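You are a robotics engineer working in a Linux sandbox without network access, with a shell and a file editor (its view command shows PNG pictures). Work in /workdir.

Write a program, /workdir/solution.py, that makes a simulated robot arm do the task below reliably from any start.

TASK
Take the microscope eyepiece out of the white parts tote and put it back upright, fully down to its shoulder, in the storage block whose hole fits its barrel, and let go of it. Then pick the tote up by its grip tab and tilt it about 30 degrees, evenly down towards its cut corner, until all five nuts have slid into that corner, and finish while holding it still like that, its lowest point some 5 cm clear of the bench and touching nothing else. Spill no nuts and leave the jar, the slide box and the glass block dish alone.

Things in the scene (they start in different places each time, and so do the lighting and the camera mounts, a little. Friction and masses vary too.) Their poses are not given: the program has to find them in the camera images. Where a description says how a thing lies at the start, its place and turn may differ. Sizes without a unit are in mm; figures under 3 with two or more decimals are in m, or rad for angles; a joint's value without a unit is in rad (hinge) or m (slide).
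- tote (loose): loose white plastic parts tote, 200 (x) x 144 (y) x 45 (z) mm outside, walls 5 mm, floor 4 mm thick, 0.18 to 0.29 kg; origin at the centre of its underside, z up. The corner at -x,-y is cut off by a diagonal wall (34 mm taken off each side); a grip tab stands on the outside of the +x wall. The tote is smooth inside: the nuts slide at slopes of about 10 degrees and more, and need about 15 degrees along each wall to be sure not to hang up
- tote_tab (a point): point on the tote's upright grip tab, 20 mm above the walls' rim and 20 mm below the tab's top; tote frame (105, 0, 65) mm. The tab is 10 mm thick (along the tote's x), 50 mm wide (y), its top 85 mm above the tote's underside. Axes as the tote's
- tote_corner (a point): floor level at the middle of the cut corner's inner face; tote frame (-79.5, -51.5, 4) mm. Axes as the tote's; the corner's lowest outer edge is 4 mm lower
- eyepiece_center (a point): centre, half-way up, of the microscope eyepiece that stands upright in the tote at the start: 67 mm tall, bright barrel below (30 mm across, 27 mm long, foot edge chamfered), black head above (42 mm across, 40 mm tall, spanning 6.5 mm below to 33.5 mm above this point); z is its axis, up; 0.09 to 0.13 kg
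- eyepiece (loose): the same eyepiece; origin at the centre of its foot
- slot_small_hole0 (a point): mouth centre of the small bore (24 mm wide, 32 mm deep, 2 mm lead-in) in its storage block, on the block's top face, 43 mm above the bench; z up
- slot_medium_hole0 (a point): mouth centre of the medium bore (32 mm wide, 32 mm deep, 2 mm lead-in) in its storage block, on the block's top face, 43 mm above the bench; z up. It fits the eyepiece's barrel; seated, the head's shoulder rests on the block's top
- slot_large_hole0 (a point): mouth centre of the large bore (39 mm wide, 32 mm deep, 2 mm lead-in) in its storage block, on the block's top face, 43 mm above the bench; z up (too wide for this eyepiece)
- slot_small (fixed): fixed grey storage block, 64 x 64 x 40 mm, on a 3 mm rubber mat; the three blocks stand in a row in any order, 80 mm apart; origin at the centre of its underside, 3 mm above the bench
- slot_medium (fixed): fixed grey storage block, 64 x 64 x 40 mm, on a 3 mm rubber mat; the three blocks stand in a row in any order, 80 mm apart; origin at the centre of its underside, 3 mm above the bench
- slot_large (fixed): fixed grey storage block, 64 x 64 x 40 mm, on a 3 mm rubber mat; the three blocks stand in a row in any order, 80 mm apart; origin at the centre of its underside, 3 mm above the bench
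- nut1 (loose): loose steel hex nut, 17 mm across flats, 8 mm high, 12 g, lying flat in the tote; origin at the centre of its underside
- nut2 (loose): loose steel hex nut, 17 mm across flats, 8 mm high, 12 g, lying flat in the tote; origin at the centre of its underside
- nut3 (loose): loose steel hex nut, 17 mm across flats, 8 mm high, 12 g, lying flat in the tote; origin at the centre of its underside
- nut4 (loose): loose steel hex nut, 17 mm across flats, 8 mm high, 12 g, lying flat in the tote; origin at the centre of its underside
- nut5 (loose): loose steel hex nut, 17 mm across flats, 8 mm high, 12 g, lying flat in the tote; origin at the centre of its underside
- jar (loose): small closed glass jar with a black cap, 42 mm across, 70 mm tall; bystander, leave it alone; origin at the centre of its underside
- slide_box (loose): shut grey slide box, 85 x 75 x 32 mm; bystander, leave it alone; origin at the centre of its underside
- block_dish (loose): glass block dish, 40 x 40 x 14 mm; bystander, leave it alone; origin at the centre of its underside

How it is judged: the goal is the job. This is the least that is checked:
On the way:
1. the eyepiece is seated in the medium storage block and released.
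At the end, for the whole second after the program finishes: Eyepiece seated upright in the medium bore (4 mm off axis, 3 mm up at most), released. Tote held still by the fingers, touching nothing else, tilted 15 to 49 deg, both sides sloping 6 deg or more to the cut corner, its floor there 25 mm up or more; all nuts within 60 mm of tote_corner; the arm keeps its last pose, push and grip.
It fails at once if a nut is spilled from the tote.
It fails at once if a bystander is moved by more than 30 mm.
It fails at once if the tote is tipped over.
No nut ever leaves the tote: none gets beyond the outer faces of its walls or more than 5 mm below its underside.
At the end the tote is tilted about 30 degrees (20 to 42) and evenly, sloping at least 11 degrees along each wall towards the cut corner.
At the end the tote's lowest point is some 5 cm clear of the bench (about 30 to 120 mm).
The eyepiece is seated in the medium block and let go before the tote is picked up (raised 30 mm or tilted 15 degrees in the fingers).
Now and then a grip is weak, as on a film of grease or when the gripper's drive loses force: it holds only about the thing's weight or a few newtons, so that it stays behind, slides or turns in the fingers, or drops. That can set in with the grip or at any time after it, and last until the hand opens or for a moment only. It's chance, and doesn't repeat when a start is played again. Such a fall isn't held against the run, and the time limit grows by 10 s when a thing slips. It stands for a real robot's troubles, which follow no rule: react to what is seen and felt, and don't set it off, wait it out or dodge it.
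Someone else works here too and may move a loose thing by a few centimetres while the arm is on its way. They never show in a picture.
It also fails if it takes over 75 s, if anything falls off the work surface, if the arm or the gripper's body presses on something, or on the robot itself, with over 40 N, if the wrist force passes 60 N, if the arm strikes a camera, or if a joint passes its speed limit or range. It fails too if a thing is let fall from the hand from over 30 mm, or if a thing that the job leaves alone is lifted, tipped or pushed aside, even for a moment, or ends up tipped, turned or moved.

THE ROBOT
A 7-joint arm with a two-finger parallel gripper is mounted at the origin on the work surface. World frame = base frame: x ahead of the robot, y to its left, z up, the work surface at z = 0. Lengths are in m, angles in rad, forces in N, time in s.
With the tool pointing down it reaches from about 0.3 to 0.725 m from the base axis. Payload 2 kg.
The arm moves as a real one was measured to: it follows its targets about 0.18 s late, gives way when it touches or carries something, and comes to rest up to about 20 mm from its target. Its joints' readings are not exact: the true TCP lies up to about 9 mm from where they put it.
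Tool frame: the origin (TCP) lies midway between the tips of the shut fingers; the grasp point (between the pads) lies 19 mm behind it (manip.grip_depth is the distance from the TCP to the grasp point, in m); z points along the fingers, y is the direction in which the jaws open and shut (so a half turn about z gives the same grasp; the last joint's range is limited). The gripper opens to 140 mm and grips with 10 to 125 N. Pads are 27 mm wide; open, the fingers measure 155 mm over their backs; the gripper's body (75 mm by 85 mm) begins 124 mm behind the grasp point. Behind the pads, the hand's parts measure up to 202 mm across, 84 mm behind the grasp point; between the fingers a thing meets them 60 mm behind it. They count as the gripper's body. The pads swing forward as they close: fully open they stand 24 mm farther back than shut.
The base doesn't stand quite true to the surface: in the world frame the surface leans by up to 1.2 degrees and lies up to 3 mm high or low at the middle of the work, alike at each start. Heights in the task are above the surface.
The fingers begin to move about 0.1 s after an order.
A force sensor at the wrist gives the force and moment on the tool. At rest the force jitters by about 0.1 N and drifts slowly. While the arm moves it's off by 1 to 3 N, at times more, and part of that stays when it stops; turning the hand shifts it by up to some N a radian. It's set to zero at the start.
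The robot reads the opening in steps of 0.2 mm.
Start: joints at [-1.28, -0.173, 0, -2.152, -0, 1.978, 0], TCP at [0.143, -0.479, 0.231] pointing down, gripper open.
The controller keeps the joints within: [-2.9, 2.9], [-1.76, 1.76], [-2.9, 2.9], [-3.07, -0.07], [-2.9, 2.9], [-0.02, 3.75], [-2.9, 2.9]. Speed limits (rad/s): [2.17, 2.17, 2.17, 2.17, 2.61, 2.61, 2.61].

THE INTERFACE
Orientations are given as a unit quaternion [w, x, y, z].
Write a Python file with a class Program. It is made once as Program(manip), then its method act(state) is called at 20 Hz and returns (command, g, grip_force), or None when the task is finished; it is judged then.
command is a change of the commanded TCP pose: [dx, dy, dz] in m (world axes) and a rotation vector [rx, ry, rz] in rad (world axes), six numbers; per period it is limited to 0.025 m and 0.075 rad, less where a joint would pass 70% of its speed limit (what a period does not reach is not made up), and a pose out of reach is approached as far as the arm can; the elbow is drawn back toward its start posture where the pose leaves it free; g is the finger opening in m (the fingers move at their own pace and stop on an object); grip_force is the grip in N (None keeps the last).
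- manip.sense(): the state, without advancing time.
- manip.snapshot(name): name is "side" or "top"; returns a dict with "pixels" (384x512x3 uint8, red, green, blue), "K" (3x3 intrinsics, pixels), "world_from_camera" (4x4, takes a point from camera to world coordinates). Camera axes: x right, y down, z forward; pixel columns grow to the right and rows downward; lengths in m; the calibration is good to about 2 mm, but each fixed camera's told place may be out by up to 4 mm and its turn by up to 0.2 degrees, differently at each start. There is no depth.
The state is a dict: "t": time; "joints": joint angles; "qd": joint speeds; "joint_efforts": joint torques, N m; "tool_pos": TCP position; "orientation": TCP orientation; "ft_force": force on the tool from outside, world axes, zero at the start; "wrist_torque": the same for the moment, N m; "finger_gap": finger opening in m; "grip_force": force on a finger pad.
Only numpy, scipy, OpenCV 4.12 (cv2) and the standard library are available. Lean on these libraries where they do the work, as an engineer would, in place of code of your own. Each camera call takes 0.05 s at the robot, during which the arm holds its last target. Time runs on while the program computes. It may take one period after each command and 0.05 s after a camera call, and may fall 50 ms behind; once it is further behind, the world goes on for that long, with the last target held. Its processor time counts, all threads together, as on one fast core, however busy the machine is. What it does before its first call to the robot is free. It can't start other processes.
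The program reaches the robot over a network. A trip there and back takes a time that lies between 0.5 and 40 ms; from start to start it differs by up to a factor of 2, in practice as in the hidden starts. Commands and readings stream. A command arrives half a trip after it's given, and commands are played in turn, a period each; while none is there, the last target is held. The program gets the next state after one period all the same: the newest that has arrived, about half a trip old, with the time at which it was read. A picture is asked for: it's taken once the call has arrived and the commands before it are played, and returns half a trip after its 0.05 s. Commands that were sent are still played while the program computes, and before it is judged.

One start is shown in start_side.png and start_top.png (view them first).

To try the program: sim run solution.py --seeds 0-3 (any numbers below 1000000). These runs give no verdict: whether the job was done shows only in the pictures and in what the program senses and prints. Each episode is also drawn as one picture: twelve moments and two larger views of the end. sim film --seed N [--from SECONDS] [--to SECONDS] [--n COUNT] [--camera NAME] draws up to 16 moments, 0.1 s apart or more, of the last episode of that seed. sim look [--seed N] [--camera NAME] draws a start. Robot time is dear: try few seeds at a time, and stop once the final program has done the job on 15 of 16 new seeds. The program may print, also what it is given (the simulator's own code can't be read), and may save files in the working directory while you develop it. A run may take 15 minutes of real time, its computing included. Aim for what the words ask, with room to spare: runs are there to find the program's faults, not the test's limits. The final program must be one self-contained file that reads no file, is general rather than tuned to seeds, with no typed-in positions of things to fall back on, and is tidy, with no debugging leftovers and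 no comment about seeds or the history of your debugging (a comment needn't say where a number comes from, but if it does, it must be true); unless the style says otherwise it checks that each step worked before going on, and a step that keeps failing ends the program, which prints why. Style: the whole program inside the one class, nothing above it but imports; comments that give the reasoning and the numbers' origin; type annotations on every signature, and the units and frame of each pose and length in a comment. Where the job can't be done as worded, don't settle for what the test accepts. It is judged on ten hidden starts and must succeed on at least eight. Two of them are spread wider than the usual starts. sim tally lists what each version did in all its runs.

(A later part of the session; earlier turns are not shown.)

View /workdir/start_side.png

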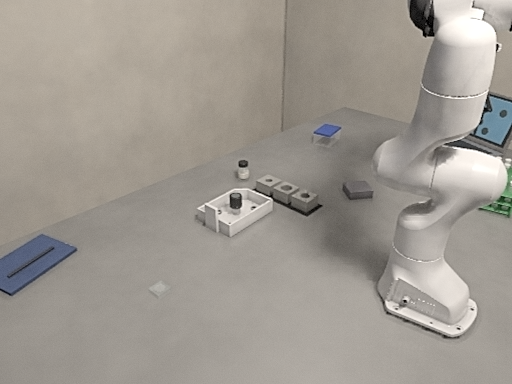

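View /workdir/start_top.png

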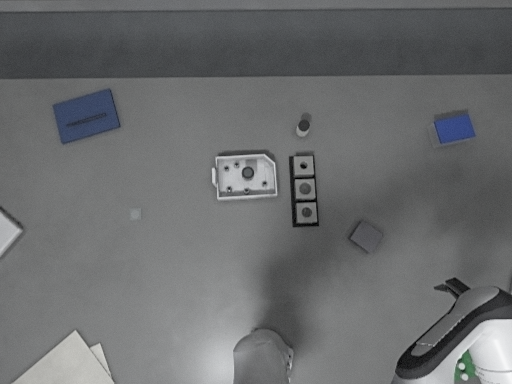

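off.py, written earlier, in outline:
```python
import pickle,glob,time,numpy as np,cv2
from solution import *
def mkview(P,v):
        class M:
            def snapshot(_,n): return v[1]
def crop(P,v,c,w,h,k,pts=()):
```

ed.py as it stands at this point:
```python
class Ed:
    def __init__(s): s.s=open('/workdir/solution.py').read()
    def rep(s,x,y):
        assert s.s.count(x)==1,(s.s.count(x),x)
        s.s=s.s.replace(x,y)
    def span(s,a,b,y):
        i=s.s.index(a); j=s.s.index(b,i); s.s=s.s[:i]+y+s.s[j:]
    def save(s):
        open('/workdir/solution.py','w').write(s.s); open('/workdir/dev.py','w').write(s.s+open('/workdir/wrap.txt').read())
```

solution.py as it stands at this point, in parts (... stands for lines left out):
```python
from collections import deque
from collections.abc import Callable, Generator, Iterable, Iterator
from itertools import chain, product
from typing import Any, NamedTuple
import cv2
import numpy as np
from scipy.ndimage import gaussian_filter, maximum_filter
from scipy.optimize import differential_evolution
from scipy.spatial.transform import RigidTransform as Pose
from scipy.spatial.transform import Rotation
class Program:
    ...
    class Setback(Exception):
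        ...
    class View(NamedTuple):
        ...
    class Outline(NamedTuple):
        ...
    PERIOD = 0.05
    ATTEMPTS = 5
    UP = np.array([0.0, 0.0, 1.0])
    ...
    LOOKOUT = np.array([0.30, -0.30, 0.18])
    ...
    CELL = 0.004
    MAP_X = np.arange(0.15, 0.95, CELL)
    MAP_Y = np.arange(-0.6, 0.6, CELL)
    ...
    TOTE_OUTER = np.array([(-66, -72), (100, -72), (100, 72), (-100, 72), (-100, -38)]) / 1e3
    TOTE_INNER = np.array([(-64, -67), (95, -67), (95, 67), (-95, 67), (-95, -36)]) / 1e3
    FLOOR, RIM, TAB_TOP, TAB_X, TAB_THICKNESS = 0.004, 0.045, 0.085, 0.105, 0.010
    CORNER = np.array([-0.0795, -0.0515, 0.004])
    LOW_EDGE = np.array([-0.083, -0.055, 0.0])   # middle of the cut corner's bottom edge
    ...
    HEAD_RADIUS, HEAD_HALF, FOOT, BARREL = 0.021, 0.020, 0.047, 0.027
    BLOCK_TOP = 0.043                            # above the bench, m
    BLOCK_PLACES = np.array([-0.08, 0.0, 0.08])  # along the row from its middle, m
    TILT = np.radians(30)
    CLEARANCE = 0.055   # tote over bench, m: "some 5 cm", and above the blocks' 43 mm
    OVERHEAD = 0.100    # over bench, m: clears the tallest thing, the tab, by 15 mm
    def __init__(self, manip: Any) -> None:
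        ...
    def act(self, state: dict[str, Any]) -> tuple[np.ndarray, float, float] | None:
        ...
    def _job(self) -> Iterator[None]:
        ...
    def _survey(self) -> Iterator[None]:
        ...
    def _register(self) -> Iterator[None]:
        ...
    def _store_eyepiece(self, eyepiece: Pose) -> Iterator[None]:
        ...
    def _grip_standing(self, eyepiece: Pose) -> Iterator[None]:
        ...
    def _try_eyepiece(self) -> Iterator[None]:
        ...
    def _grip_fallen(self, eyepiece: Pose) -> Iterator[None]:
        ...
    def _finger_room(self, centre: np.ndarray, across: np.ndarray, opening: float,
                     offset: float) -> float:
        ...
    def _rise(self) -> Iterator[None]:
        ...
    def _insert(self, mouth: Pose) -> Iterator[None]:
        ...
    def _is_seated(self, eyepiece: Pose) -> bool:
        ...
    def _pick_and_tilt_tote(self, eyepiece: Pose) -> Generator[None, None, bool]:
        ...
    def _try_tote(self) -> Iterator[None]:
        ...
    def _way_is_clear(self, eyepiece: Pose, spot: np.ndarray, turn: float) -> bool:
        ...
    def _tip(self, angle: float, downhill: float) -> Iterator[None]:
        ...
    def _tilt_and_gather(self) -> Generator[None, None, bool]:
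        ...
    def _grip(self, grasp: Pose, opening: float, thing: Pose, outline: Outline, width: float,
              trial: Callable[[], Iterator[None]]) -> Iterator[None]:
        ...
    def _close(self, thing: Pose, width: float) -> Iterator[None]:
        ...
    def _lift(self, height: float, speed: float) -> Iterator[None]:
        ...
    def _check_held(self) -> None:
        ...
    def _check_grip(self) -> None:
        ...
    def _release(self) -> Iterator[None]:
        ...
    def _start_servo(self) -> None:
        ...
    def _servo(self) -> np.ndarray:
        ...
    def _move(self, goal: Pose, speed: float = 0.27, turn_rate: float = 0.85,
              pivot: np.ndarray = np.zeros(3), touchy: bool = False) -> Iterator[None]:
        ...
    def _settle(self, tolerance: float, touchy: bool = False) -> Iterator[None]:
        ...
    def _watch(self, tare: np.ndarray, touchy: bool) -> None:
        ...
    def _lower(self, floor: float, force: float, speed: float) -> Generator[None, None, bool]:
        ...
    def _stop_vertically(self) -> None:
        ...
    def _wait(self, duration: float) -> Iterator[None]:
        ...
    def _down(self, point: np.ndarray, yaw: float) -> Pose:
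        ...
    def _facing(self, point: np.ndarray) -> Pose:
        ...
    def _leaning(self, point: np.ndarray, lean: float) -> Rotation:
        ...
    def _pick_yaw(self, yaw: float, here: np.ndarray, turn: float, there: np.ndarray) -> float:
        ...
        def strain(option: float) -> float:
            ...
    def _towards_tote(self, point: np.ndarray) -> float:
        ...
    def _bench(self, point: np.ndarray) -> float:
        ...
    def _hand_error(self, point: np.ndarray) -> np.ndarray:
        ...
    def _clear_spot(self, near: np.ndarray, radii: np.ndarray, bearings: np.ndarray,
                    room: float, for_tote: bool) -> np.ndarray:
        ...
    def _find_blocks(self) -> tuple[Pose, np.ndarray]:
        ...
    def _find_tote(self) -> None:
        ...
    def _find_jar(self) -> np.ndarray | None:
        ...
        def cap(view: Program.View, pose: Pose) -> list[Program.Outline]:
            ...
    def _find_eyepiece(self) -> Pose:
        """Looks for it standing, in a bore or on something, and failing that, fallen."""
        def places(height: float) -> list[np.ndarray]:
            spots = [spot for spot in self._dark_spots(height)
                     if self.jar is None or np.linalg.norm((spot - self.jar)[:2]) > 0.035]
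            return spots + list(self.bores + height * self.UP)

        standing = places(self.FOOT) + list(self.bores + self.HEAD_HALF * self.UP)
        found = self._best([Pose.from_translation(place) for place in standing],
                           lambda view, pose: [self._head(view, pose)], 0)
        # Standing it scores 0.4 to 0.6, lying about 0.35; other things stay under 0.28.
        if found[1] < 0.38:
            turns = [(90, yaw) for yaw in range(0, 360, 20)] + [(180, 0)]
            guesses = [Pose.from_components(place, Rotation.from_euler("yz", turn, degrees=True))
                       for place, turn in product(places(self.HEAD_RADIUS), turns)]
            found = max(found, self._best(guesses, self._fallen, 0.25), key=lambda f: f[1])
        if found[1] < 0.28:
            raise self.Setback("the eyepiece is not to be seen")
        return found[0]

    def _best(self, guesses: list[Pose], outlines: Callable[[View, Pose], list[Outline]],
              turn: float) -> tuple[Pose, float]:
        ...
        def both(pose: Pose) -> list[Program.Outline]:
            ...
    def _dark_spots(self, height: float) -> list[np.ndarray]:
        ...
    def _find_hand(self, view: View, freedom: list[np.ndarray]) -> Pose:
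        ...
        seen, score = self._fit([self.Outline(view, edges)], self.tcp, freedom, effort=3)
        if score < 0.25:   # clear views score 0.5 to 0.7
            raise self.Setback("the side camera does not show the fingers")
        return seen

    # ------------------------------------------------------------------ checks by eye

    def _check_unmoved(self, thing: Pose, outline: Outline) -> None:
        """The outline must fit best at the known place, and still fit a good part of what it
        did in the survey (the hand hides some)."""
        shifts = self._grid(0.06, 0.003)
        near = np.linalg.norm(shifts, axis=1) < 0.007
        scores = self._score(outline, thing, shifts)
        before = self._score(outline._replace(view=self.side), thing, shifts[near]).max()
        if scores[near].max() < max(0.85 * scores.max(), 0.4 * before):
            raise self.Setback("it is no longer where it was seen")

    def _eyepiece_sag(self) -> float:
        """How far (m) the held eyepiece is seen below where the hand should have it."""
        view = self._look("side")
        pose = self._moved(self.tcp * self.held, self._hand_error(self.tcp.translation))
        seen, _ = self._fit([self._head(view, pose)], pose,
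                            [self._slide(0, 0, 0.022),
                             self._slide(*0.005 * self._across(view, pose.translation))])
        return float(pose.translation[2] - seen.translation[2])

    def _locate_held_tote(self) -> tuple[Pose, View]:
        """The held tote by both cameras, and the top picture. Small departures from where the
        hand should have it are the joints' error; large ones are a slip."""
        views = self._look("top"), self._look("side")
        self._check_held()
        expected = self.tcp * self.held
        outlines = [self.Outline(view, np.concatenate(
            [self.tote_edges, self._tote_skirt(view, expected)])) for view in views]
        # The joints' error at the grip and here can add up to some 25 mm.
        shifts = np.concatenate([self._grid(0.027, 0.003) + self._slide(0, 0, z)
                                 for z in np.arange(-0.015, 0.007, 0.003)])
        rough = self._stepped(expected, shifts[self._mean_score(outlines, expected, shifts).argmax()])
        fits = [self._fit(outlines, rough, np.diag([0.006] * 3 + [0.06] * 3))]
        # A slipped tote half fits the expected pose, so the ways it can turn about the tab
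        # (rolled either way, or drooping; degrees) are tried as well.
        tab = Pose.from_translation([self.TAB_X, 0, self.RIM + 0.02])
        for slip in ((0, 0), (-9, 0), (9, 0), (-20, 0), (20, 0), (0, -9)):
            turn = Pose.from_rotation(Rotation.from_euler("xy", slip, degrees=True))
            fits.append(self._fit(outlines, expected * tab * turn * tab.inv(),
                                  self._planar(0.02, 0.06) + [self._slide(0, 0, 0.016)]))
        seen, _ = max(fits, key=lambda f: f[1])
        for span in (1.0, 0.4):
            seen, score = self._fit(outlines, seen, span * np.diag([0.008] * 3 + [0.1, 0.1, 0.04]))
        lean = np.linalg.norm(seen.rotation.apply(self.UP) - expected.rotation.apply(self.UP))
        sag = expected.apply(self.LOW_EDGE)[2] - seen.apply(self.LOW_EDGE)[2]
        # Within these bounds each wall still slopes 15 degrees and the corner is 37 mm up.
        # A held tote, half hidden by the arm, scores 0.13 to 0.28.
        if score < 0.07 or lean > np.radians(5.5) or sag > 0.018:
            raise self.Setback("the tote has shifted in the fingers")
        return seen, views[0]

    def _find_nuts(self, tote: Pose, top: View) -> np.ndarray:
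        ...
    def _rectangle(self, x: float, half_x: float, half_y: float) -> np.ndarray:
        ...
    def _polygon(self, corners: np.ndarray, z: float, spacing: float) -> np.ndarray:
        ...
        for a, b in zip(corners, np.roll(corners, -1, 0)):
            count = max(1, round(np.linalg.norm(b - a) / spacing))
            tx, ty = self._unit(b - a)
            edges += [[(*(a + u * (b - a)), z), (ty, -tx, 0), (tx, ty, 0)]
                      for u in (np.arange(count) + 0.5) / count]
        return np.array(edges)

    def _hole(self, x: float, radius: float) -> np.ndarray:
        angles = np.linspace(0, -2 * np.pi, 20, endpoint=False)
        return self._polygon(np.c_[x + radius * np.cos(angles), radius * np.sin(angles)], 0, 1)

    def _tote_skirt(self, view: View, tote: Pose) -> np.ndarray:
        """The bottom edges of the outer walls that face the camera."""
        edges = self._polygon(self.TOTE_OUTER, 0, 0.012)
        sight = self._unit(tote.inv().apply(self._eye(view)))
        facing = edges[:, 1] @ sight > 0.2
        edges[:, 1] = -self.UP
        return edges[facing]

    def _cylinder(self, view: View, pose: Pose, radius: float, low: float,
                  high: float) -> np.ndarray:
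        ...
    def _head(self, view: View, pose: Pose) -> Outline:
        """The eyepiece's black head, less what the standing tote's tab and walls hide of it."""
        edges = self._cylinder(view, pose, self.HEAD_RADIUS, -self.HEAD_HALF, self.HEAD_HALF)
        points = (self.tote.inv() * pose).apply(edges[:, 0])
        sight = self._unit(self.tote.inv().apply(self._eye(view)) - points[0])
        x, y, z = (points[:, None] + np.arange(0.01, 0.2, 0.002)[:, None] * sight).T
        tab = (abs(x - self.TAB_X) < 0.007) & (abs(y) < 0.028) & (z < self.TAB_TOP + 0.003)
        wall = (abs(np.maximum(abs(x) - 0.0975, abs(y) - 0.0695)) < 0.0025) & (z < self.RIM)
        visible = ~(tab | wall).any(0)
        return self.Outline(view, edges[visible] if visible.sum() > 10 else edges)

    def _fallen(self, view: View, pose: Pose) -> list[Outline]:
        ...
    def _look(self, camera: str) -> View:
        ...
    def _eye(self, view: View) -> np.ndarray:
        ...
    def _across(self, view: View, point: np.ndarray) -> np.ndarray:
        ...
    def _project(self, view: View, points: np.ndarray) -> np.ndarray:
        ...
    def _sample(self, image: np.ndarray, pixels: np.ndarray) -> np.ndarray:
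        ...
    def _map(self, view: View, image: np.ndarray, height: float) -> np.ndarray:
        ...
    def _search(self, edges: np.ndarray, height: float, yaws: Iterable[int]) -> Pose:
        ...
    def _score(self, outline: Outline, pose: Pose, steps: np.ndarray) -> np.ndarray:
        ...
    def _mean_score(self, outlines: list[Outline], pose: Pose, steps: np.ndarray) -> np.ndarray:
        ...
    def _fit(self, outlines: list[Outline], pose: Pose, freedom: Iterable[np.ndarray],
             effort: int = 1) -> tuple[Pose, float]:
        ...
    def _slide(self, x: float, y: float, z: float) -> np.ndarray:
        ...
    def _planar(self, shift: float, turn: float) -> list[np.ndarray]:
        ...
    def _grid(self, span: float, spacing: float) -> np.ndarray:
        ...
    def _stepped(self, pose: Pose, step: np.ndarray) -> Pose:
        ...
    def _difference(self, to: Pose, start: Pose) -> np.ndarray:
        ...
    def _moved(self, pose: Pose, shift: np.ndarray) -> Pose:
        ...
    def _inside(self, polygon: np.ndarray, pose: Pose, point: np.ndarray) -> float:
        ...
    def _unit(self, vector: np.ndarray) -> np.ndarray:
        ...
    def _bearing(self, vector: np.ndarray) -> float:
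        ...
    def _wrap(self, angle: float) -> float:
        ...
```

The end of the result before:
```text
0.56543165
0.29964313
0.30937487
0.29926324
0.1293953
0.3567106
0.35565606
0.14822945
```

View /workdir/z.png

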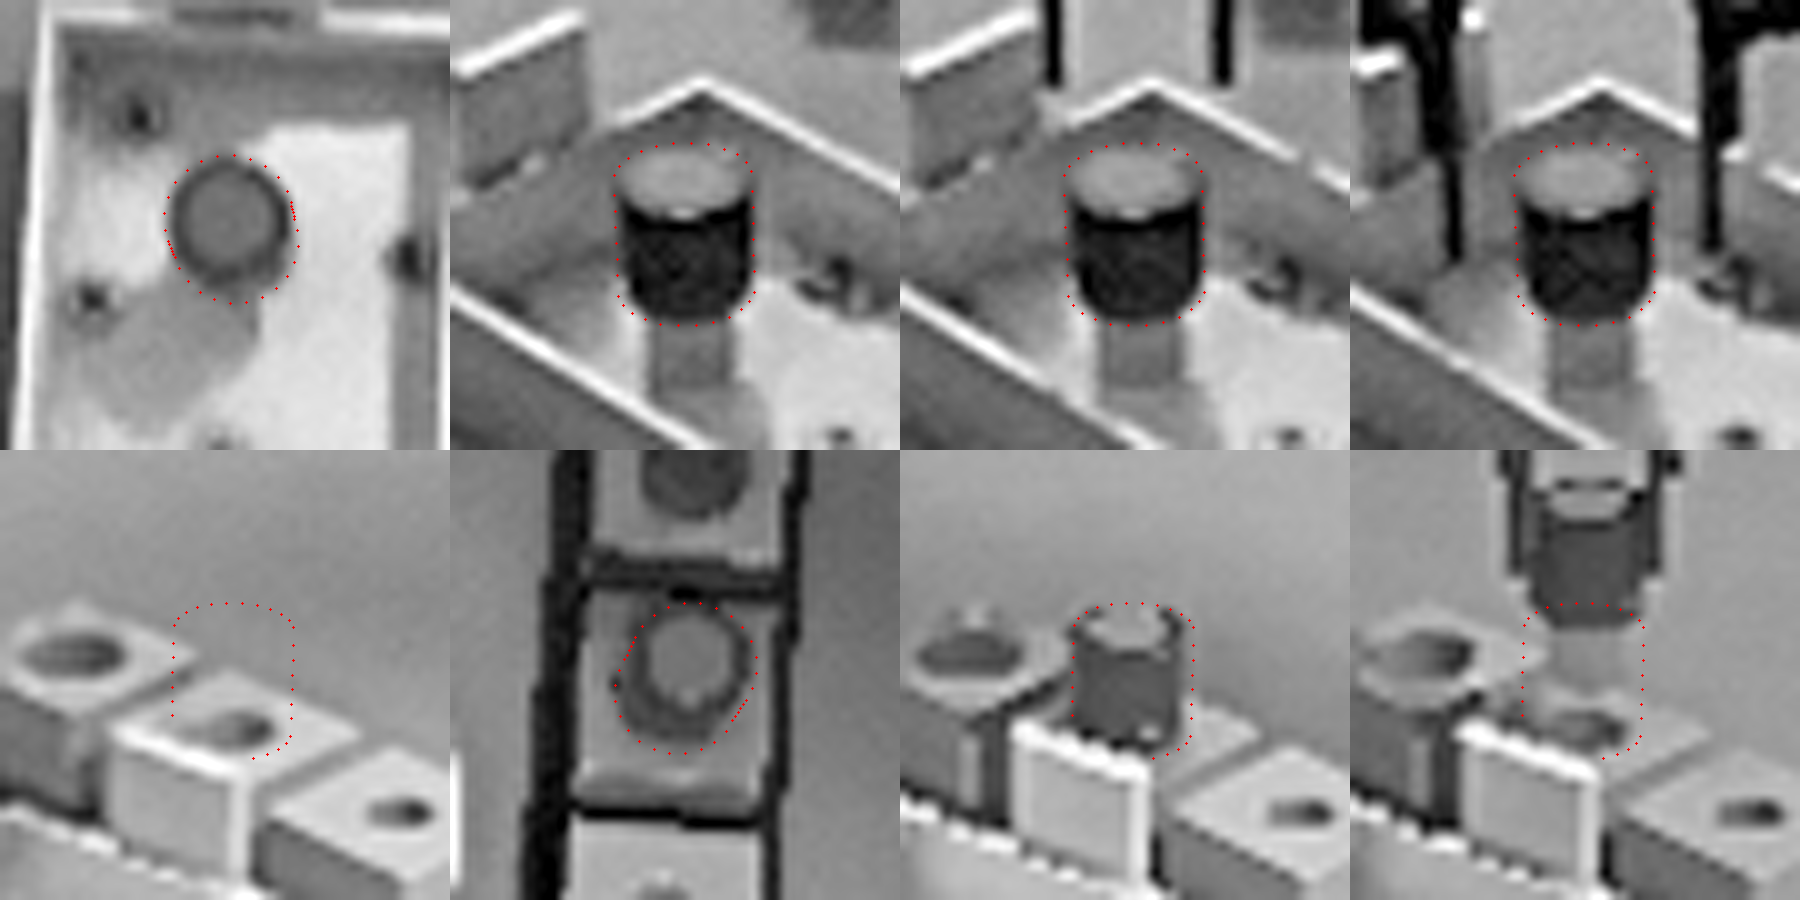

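```bash
cd /workdir; cat > a12.py <<'E'
from off import *
import os
D=[]
for f in sorted(glob.glob('d/r8*')):
    L,V,F=pickle.load(open(f,'rb')); P=Program(None); P.shift=V[3][3]
    P.top,P.side=mkview(P,V[0]),mkview(P,V[1]); P.bore,_=P._find_blocks(); P.bore=Pose.from_matrix([x for x in F if x[0]=='_register'][-1][3])
    P.bores=P.bore.apply([(P.row[:,0].mean()+x,0,0) for x in P.BLOCK_PLACES]); P._find_tote(); P.anchor=P.tote.translation; P.jar=P._find_jar()
    i=[k for k,v in enumerate(V) if v[4]=='_survey']; j=[k for k,v in enumerate(V) if v[4]=='_eyepiece_sag']
    after=[k for k in i if j and k>j[-1]][:2]
    D.append((P,(P.top,P.side),[mkview(P,V[k]) for k in after],P._find_eyepiece()))
base=Program._cylinder
for dr,lens in((0,0),(.0007,0),(0,.016),(.0007,.015),(.0007,.0165),(.0007,.018)):
    def cyl(s,v,p,r,a,b):
        if r!=.021: return base(s,v,p,r,a,b)
        E=base(s,v,p,r-dr,a+dr,b-dr)
        if lens:
            an=np.linspace(0,2*np.pi,16,endpoint=False); E=np.r_[E,s._polygon(np.c_[np.cos(an),np.sin(an)]*lens,b,1)]
        return E
    Program._cylinder=cyl; S=[];M=[];B=[];Z=[];R=[]
    for P,v0,v1,e in D:
        both=lambda vs,p:P._fit([P._head(v,p) for v in vs],p,P._planar(.004,0))
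        S.append(both(v0,e)[1]); g=P._grid(.06,.003); sc=P._score(P._head(v0[1],e),e,g); R.append(sc[np.linalg.norm(g,axis=1)<.007].max()/sc[np.linalg.norm(g,axis=1)>.015].max())
        if v1:
            p=P._moved(Pose.from_translation(P.bore.translation),.02*P.UP); q,s=both(v1,p); P.top,P.side=v1
            alt=P._best([P._moved(p,.027*P.UP)],lambda v,p:[P._head(v,p)],0)[1]; Z.append(s); M.append(s-alt); B.append((q.translation-p.translation)[:2]*1e3)
    print(dr,lens,'first',np.percentile(S,[0,50])*100,'ratio',np.sort(R)[:3]*100,'seated',np.percentile(Z,[0,50])*100,'margin',np.sort(M)[:3]*100,'bias',np.mean(B,0),np.std(B,0))
E
python3 a12.py
```

```text
0 0 first [42.5 53.9] ratio [ 87.8 106.3 127. ] seated [35.2 45.4] margin [10.3 14.4 15.8] bias [ 0.6 -0.3] [1.5 1.3]
0.0007 0 first [44.1 55.8] ratio [ 91.1 102.4 121.4] seated [34.5 46.8] margin [10.2 14.2 14.8] bias [ 0.7 -0.4] [1.4 1.2]
0 0.016 first [35.4 40.4] ratio [133.8 161.8 173.5] seated [35.2 38.9] margin [12.9 13.6 13.9] bias [-0.1  0.2] [1.4 1.4]
0.0007 0.015 first [39.3 45.6] ratio [140.5 160.4 173.6] seated [36.8 41.6] margin [13.7 14.5 14.9] bias [0.2 0. ] [1.4 1.2]
0.0007 0.0165 first [34.2 38.5] ratio [164.8 167.  169.4] seated [34.1 37.7] margin [12.4 12.7 13.2] bias [-0.   0.1] [1.3 1.4]
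0.0007 0.018 first [27.  32.7] ratio [146.7 152.1 153.2] seated [28.2 32.5] margin [ 9.5 10.4 10.7] bias [ 0.2 -0.1] [1.6 1.5]
```

```bash
cd /workdir; python3 - <<'E'
from ed import *
e=Ed()
e.rep('''        edges = self._cylinder(view, pose, self.HEAD_RADIUS, -self.HEAD_HALF, self.HEAD_HALF)
''','''        # It looks 0.7 mm smaller all round than it is. Its lens, paler and 30 mm across in the
        # pictures, still shows when a glint wipes out the top of the silhouette.
        half = self.HEAD_HALF - 0.0007
        edges = self._cylinder(view, pose, self.HEAD_RADIUS - 0.0007, -half, half)
        if self._unit(pose.inv().apply(self._eye(view)))[2] > 0.35:
            edges = np.r_[edges, self._polygon(self._circle(0, 0.015), self.HEAD_HALF, 1)]
''')
e.span("    def _hole(","    def _tote_skirt",'''    def _circle(self, x: float, radius: float) -> np.ndarray:
        angles = np.linspace(0, 2 * np.pi, 18, endpoint=False)
        return np.c_[x + radius * np.cos(angles), radius * np.sin(angles)]

    def _hole(self, x: float, radius: float) -> np.ndarray:
        return self._polygon(self._circle(x, radius)[::-1], 0, 1)

''')
e.span("    def _check_unmoved","    def _eyepiece_sag",'''    def _check_unmoved(self, thing: Pose, outline: Outline) -> None:
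        """The outline must still fit best at the known place, as nearly as it did in the
        survey, and a good part as well as it did then (the hand hides some of it)."""
        shifts = self._grid(0.06, 0.003)
        near = np.linalg.norm(shifts, axis=1) < 0.007
        now, before = (self._score(outline._replace(view=view), thing, shifts)
                       for view in (outline.view, self.side))
        if now[near].max() < before[near].max() * max(0.85 * now.max() / before.max(), 0.4):
            raise self.Setback("it is no longer where it was seen")

''')
e.rep("Standing it scores 0.4 to 0.6, lying about 0.35; other things stay under 0.28.","Standing it scores 0.35 to 0.5, fallen 0.3 to 0.4; other things about 0.2.")
e.rep("found[1] < 0.38","found[1] < 0.33"); e.rep("found[1] < 0.28","found[1] < 0.26")
e.rep("self._grid(0.027, 0.003)","self._grid(0.030, 0.003)")
e.save()
E
python3 off.py | cut -c1-170
# fault-injection wrappers (development only)
cat > inj.txt <<'E'

_Q=Program
class Program(_Q):
    MODE='@'
    def act(s,st):
        o=super().act(st)
        if o is None: return o
        c,g,f=o; h=s.held is not None; z=st['tool_pos'][2]
        if not hasattr(s,'_k'): s._k=0; s._n=0
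        if s.MODE=='eye' and h and s.held_gap>.02 and s._k==0 and z>.12:
            s._n+=1
            if s._n>6+int(s.anchor[0]*1e4)%3*7: s._k=1; s.n('INJECT drop')
        if s.MODE=='tote' and h and s.held_gap<.02 and s._k==0 and z>.09:
            s._n+=1
            if s._n>25+int(s.anchor[0]*1e4)%3*45: s._k=1; s.n('INJECT',s.tcp.rotation.apply(s.UP))
        if 0<s._k<(5 if s.MODE=='eye' else 4): s._k+=1; g=s.held_gap+(.012 if s.MODE=='eye' else .005)
        return c,g,f
E
(cat dev.py; sed s/@/eye/ inj.txt) > dev2.py; sim run dev2.py --seeds 14,5,6,9,16,17 | grep -v -e drawn -e ' tote \[' -e printed -e ' held '
```

```text
r7600758120 first [-20.1  29.5  51. ] [ 656.8 -169.2   61.5] 0.54 0.54 0.19 0.15 0.48 0.48 0.14 0.13
   [318.  -64.8  19.5] [-0.4 -0.9  0. ] 0.51 0.51 0.16 0.15 0.14 0.15 0.13 0.13 0.36 0.35 0.35 0.35 1.23s False [ 656.5 -169.3   61.5]
r7603990359 first [ 6.4 16.5 51. ] [725.  -25.9  61.1] 0.54 0.54 0.18 0.18 0.43 0.43 0.14 0.12
   [619.2 104.5  16. ] [1.  0.1 0. ] 0.54 0.33 0.19 0.15 0.14 0.14 0.14 0.12 0.37 0.38 0.38 0.37 1.26s False [724.9 -26.   61.2]
r7602369039 first [ 16.  -14.1  51. ] [706.6  21.5  59.9] 0.54 0.54 0.19 0.14 0.45 0.45 0.13 0.12
   [578.7 -47.3  18. ] [-0.7 -0.7 -0. ] 0.54 0.22 0.20 0.20 0.13 0.12 0.13 0.11 0.32 0.33 0.29 0.29 1.26s False [706.8  21.7  59.9]
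r7602613320 first [-4.6 35.9 51. ] [685.4 -26.7  58.6] 0.51 0.23 0.15 0.16 0.46 0.46 0.12 0.09
   [469.  195.3  16.9] [ 0. -0. -1.] 0.52 0.24 0.24 0.24 0.15 0.12 0.11 0.11 0.36 0.36 0.36 0.36 1.15s False [685.1 -26.7  58.6]
r7617226463 first [-9.2  9.9 51. ] [ 663.2 -149.9   61.3] 0.53 0.53 0.20 0.20 0.44 0.44 0.13 0.13
   [605.   28.9  18.8] [-0.6 -0.8  0. ] 0.54 0.21 0.17 0.15 0.17 0.14 0.14 0.13 0.39 0.39 0.39 0.39 1.17s False [ 663.3 -150.2   61.3]
r7616611214 first [-4.3 18.3 51. ] [ 731.7 -133.4   61.8] 0.52 0.53 0.31 0.29 0.42 0.42 0.05 0.11
   [451.4  19.6  20.7] [-0.8 -0.6  0. ] 0.53 0.54 0.32 0.28 0.18 0.19 0.12 0.13 0.41 0.41 0.39 0.36 1.13s False [ 732.1 -133.9   61.8]
r7413879855 first [-9.7 22.8 51. ] [ 741.6 -118.3   61.6] 0.54 0.54 0.19 0.15 0.44 0.44 0.13 0.06
   [ 562.7 -203.1   63. ] [0. 0. 1.] 0.54 0.54 0.18 0.16 0.39 0.23 0.21 0.13 0.14s True [ 741.8 -118.1   61.6]
r7412384207 first [ 1.2  2.9 51. ] [742.7 -60.1  57.8] 0.54 0.54 0.20 0.16 0.44 0.44 0.16 0.14
   [ 416.5 -190.7   63. ] [0. 0. 1.] 0.54 0.54 0.23 0.18 0.43 0.26 0.26 0.26 0.13s True [742.6 -60.   57.8]
r7410409179 first [ 13.9 -10.7  51. ] [730.6 -23.5  59.6] 0.56 0.56 0.20 0.20 0.44 0.44 0.14 0.12
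   [ 368.7 -168.8   20.2] [ 0.  0. -1.] 0.56 0.56 0.24 0.20 0.20 0.15 0.14 0.13 0.41 0.27 0.28 0.27 1.12s False [730.6 -23.5  59.6]
r7414374054 first [-20.7  -0.4  51. ] [ 710.6 -156.    64.7] 0.57 0.28 0.17 0.16 0.48 0.48 0.20 0.17
   [603.7 -87.1  63. ] [0. 0. 1.] 0.58 0.28 0.29 0.28 0.42 0.25 0.26 0.20 0.13s True [ 710.7 -155.7   64.7]
seed 14: ran (57.99 s, 6.99 s of it while the program computed)
  peaks (forces smoothed over 0.04 s; joint_speed as a share of its limit): {'wrist_N': 14.12, 'joint_speed': 0.41}
    5.69 eye [526.5 109.7  44.4] [0. 0. 1.] over tote 51 vs bore [-15.3 457.1  -0. ] [38.8 38.8 18.9 14. ] jar True
    12.47 closed 38.6 59.6 q7 0.953
    12.47 _eyepiece_sag -1.8
    13.23 _eyepiece_sag -0.732
    15.05 INJECT drop
    15.15 !!WEAK
    Eyepiece, try 1, 15.6 s: it dropped out of the fingers
    17.33 eye [ 537.6 -311.8   21.4] [0.7 0.7 0. ] over tote 27.9 vs bore [ -4.3  35.6 -23.1] [32.3 32.8 35.3 30.4] jar True
    Eyepiece, try 2, 23.0 s: the hand ran into something
    26.63 eye [ 536.5 -311.6   21.4] [0.7 0.7 0. ] over tote 27.8 vs bore [ -5.4  35.8 -23.1] [34.8 31.  32.1 30.8] jar True
    Eyepiece, try 3, 32.4 s: the hand ran into something
    35.95 eye [ 537.3 -312.    21.4] [0.7 0.7 0. ] over tote 27.9 vs bore [ -4.6  35.4 -23.1] [35.2 31.1 32.3 31.1] jar True
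    Eyepiece, try 4, 41.6 s: the hand ran into something
    45.17 eye [ 538.2 -312.2   21.4] [0.7 0.7 0. ] over tote 28.1 vs bore [ -3.7  35.3 -23. ] [34.6 31.2 31.5 31.7] jar True
    Eyepiece, try 5, 50.9 s: the hand ran into something
    54.43 eye [ 537.4 -311.6   21.4] [0.7 0.7 0. ] over tote 27.8 vs bore [ -4.4  35.8 -23.1] [35.3 31.  30.9 31.4] jar True
    Stopped at 56.7 s: the eyepiece could not be seated
    d/r8997018026.pkl
seed 5: ran (65.9 s, 3.25 s of it while the program computed)
  peaks (forces smoothed over 0.04 s; joint_speed as a share of its limit): {'wrist_N': 9.34, 'joint_speed': 0.58}
    6.72 eye [497.1 220.1  42.8] [0. 0. 1.] over tote 51 vs bore [-89.5 363.8   1.3] [43.  43.  14.6 10.4] jar True
    13.34 closed 38.6 59.6 q7 1.11
    13.34 _eyepiece_sag 0.249
    14.12 _eyepiece_sag 0.206
    15.65 INJECT drop
    15.75 !!WEAK
    Eyepiece, try 1, 16.1 s: it dropped out of the fingers
    18.40 eye [524.7 -56.8  17.6] [-0.1  1.   0. ] over tote 25.9 vs bore [-61.9  86.9 -23.8] [34.1 34.  33.4 33.3] jar True
    26.13 closed 38.6 60.7 q7 1.35
    26.13 _eyepiece_sag -3.87
    26.91 _eyepiece_sag -1.43
    35.53 closed 38.7 59.8 q7 2.66
    35.53 _eyepiece_sag -2.2
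    36.31 _eyepiece_sag 21.5
    40.18 _eyepiece_sag -0.388
    44.06 insert took 3.75 [16.7  1.6 17.7] [-1.3 -2.   8.6]
    47.01 eye [ 588.3 -148.    61.5] [0. 0. 1.] over tote 69.6 vs bore [ 1.7 -4.3 20. ] [38.5 27.1 23.8 14.3] jar True
    47.01 spot [479.  202.5   0. ] -49.5 clear True
    55.31 closed 6.52 98.4 q7 -1.79
    63.92 NUTS [-33.8 -26.3 -14.4  14.9  23.2]
    Done at 63.9 s: eyepiece seated, tote tilted, nuts in its corner
    d/r9007798244.pkl
seed 6: ran (59.8 s, 6.91 s of it while the program computed)
  peaks (forces smoothed over 0.04 s; joint_speed as a share of its limit): {'wrist_N': 5.74, 'joint_speed': 0.59}
    7.02 eye [605.9 114.4  45.2] [0. 0. 1.] over tote 51 vs bore [-80.3 260.3   3.3] [45.6 45.6 12.7 11.4] jar True
    11.65 closed 38.6 59.5 q7 0.894
    11.65 _eyepiece_sag 0.623
    12.43 _eyepiece_sag 1.35
    13.92 INJECT drop
    14.02 !!WEAK
    Eyepiece, try 1, 14.4 s: it dropped out of the fingers
    16.81 eye [761.  -34.4  18.6] [ 1.  -0.1  0. ] over tote 24.6 vs bore [ 74.9 111.5 -23.2] [28.5 27.  25.9 27. ] jar True
    23.78 unmoved near 0.19 far 0.32 before 0.33 [27.  0.]
    Eyepiece, try 2, 23.8 s: it is no longer where it was seen
    27.16 eye [761.  -34.5  18.6] [ 1.  -0.1  0. ] over tote 24.4 vs bore [ 74.9 111.4 -23.3] [28.1 26.7 26.6 26.3] jar True
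    34.80 unmoved near 0.20 far 0.29 before 0.33 [27.  0.]
    Eyepiece, try 3, 34.8 s: it is no longer where it was seen
    38.18 eye [ 598.9 -140.7   62.9] [ 0. -1.  0.] over tote 68.9 vs bore [-87.3   5.3  21. ] [27.6 27.9 27.3 26.2] jar True
    43.73 unmoved near 0.17 far 0.25 before 0.21 [42. -3.]
    Eyepiece, try 4, 43.7 s: it is no longer where it was seen
    46.20 eye [761.7 -35.3  18.6] [ 1.  -0.1  0. ] over tote 24.5 vs bore [ 75.5 110.7 -23.2] [27.8 27.3 27.3 26.3] jar True
    52.88 unmoved near 0.20 far 0.28 before 0.32 [24.  3.]
    Eyepiece, try 5, 52.9 s: it is no longer where it was seen
    56.25 eye [761.3 -34.3  18.6] [ 1.  -0.1  0. ] over tote 24.6 vs bore [ 75.1 111.6 -23.2] [28.2 26.8 27.  26.5] jar True
    Stopped at 58.5 s: the eyepiece could not be seated
    d/r9001761593.pkl
seed 9: ran (70.36 s, 6.63 s of it while the program computed)
  peaks (forces smoothed over 0.04 s; joint_speed as a share of its limit): {'wrist_N': 28.21, 'joint_speed': 0.72}
    5.64 eye [470.8 107.2  46.4] [0. 0. 1.] over tote 51 vs bore [ 31.2 258.3   5.2] [41.9 41.9 10.7 12.2] jar True
    10.43 closed 38.6 59.4 q7 1.03
    10.43 _eyepiece_sag 0.799
    11.19 _eyepiece_sag 1.61
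    12.31 INJECT drop
    12.41 !!WEAK
    Eyepiece, try 1, 12.8 s: it dropped out of the fingers
    14.88 eye [442.7   8.7  20.5] [ 0. -1.  0.] over tote 25 vs bore [  3.1 159.8 -20.7] [37.6 37.6 34.8 37.4] jar True
    23.20 unmoved near 0.28 far 0.32 before 0.41 [-45.   6.]
    23.92 closed 43.6 59.7 q7 -1.56
    23.92 _eyepiece_sag 2.19
    24.68 _eyepiece_sag 4.25
    Eyepiece, try 2, 35.6 s: the fingers closed to 0.2 mm on a part 42 mm wide
    39.83 eye [316.2 265.   20.6] [ 0.  0. -1.] over tote 25 vs bore [-123.4  416.   -20.6] [33.5 23.  33.6 28. ] jar True
    Eyepiece, try 3, 46.0 s: the hand ran into something
    49.12 eye [298.8 256.1  20.8] [-0.8 -0.6  0. ] over tote 25 vs bore [-140.8  407.1  -20.4] [32.4 33.8 27.9 26.3] jar True
    53.32 unmoved near 0.24 far 0.35 before 0.22 [-60. -24.]
    Eyepiece, try 4, 55.0 s: the hand ran into something
    58.47 eye [322.1 266.4  20.6] [ 0.  0. -1.] over tote 25 vs bore [-117.4  417.5  -20.6] [36.  28.1 29.8 27.6] jar True
    62.38 unmoved near 0.25 far 0.28 before 0.29 [ 21. -42.]
    Eyepiece, try 5, 63.6 s: the hand ran into something
    66.83 eye [321.7 266.5  20.9] [ 0.  0. -1.] over tote 25 vs bore [-117.9  417.6  -20.4] [36.2 27.8 29.7 27.8] jar True
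    Stopped at 69.0 s: the eyepiece could not be seated
    d/r9014371896.pkl
seed 16: stopped at 75.00 s: out of time (75.0 s, 2.98 s of it while the program computed)
  peaks (forces smoothed over 0.04 s; joint_speed as a share of its limit): {'wrist_N': 19.95, 'joint_speed': 0.61}
    5.56 eye [537.1 206.5  42.5] [0. 0. 1.] over tote 51 vs bore [ 35.5 388.9   0.6] [44.9 44.9 11.8 11.8] jar True
    10.90 closed 38.7 59.4 q7 1.07
    10.90 _eyepiece_sag 0.168
    11.68 _eyepiece_sag 0.747
    13.56 INJECT drop
    13.66 !!WEAK
    Eyepiece, try 1, 14.1 s: it dropped out of the fingers
    15.89 eye [408.3  61.8  14.9] [-1.  -0.1  0. ] over tote 23.1 vs bore [-93.3 244.2 -27. ] [34.3 37.2 30.4 28.5] jar True
    19.81 unmoved near 0.02 far 0.10 before 0.41 [18. 27.]
    Eyepiece, try 2, 19.8 s: it is no longer where it was seen
    22.43 eye [403.4 132.8  13.5] [-1.  -0.1  0. ] over tote 22.2 vs bore [-98.1 315.2 -28.4] [39.5 39.6 40.7 40.7] jar True
    30.37 closed 41.6 57.1 q7 0.214
    30.37 _eyepiece_sag -1.84
    31.14 _eyepiece_sag -0.279
    41.12 closed 38.4 58.9 q7 2.66
    41.12 _eyepiece_sag -21.9
    41.90 _eyepiece_sag 16.8
    45.83 _eyepiece_sag -8.51
    62.10 insert took 16.1 [12.   1.8 12.8] [ 0.2  0.5 11.9]
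    Eyepiece, try 3, 62.1 s: the barrel does not go down the bore
    66.04 eye [ 500.5 -180.7   61.9] [0. 0. 1.] over tote 70.7 vs bore [-1.1  1.7 20. ] [40.6 25.9 22.7 11.9] jar True
    66.04 spot [509.6 103.3   0. ] -9.21 clear True
    d/r9060257452.pkl
    73.60 closed 6.33 98.2 q7 -0.753
seed 17: ran (43.06 s, 6.86 s of it while the program computed)
  peaks (forces smoothed over 0.04 s; joint_speed as a share of its limit): {'wrist_N': 8.03, 'joint_speed': 0.69}
    5.40 eye [603.9  50.6  45.2] [0. 0. 1.] over tote 51 vs bore [ 87.9 313.6   2.2] [42.3 42.3 11.8 12.1] jar True
    10.85 closed 38.7 59.7 q7 0.834
    10.85 _eyepiece_sag 1.06
    11.62 _eyepiece_sag 1.74
    13.44 INJECT drop
    13.54 !!WEAK
    Eyepiece, try 1, 13.9 s: it dropped out of the fingers
    15.68 eye [ 384.3 -181.7   20.2] [ 0.2 -1.   0. ] over tote 25.9 vs bore [-131.8   81.3  -22.8] [30.  28.4 29.5 24.2] jar True
    18.97 unmoved near 0.10 far 0.29 before 0.35 [-45.  -3.]
    Eyepiece, try 2, 19.0 s: it is no longer where it was seen
    Eyepiece, try 3, 20.6 s: the eyepiece is not to be seen
    22.79 eye [ 349.9 -209.5   21. ] [ 0.  0. -1.] over tote 26.6 vs bore [-166.1   53.5  -22. ] [26.2 25.  23.8 23.1] jar True
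    26.45 unmoved near 0.22 far 0.31 before 0.20 [ 57. -51.]
    28.73 unmoved near 0.15 far 0.35 before 0.20 [-18.  15.]
    Eyepiece, try 4, 28.7 s: it is no longer where it was seen
    31.73 eye [ 350.3 -194.6   20.6] [ 0.1 -1.  -0. ] over tote 26.2 vs bore [-165.7   68.4  -22.4] [28.8 28.7 29.  27.3] jar True
    34.50 unmoved near 0.22 far 0.24 before 0.22 [ 0. 36.]
    37.52 unmoved near 0.15 far 0.31 before 0.22 [ 57. -60.]
    Eyepiece, try 5, 37.5 s: it is no longer where it was seen
    39.58 eye [ 350.3 -193.7   20.9] [ 0. -1.  0.] over tote 26.6 vs bore [-165.8   69.3  -22.1] [29.1 25.  29.  24.1] jar True
    Stopped at 41.7 s: the eyepiece could not be seated
    d/r9040431360.pkl
6 run
```

```bash
cd /workdir; cat > a13.py <<'E'
from off import *
import sys
rows=[]
for f in sys.argv[1:]:
    L,V,F=pickle.load(open(f'd/{f}.pkl','rb')); P=Program(None); P.shift=V[4][3]
    i=[k for k,v in enumerate(V) if v[4]=='_survey' and v[0]=='top']; i=[i[0],i[min(2,len(i)-1)]]
    rows.append(np.hstack([crop(P,mkview(P,V[k+j]),np.array([.5,-.02,.03]),250,165,2) for k in i for j in(0,1)]))
cv2.imwrite('z.png',np.vstack(rows))
E
python3 a13.py r8997018026 r9007798244 r9001761593 r9014371896 r9060257452 r9040431360; sim film --seed 16 --from 29 --to 47 --n 16
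```

View /workdir/z.png

```text
picture: /workdir/pics/part_0_16.png
```

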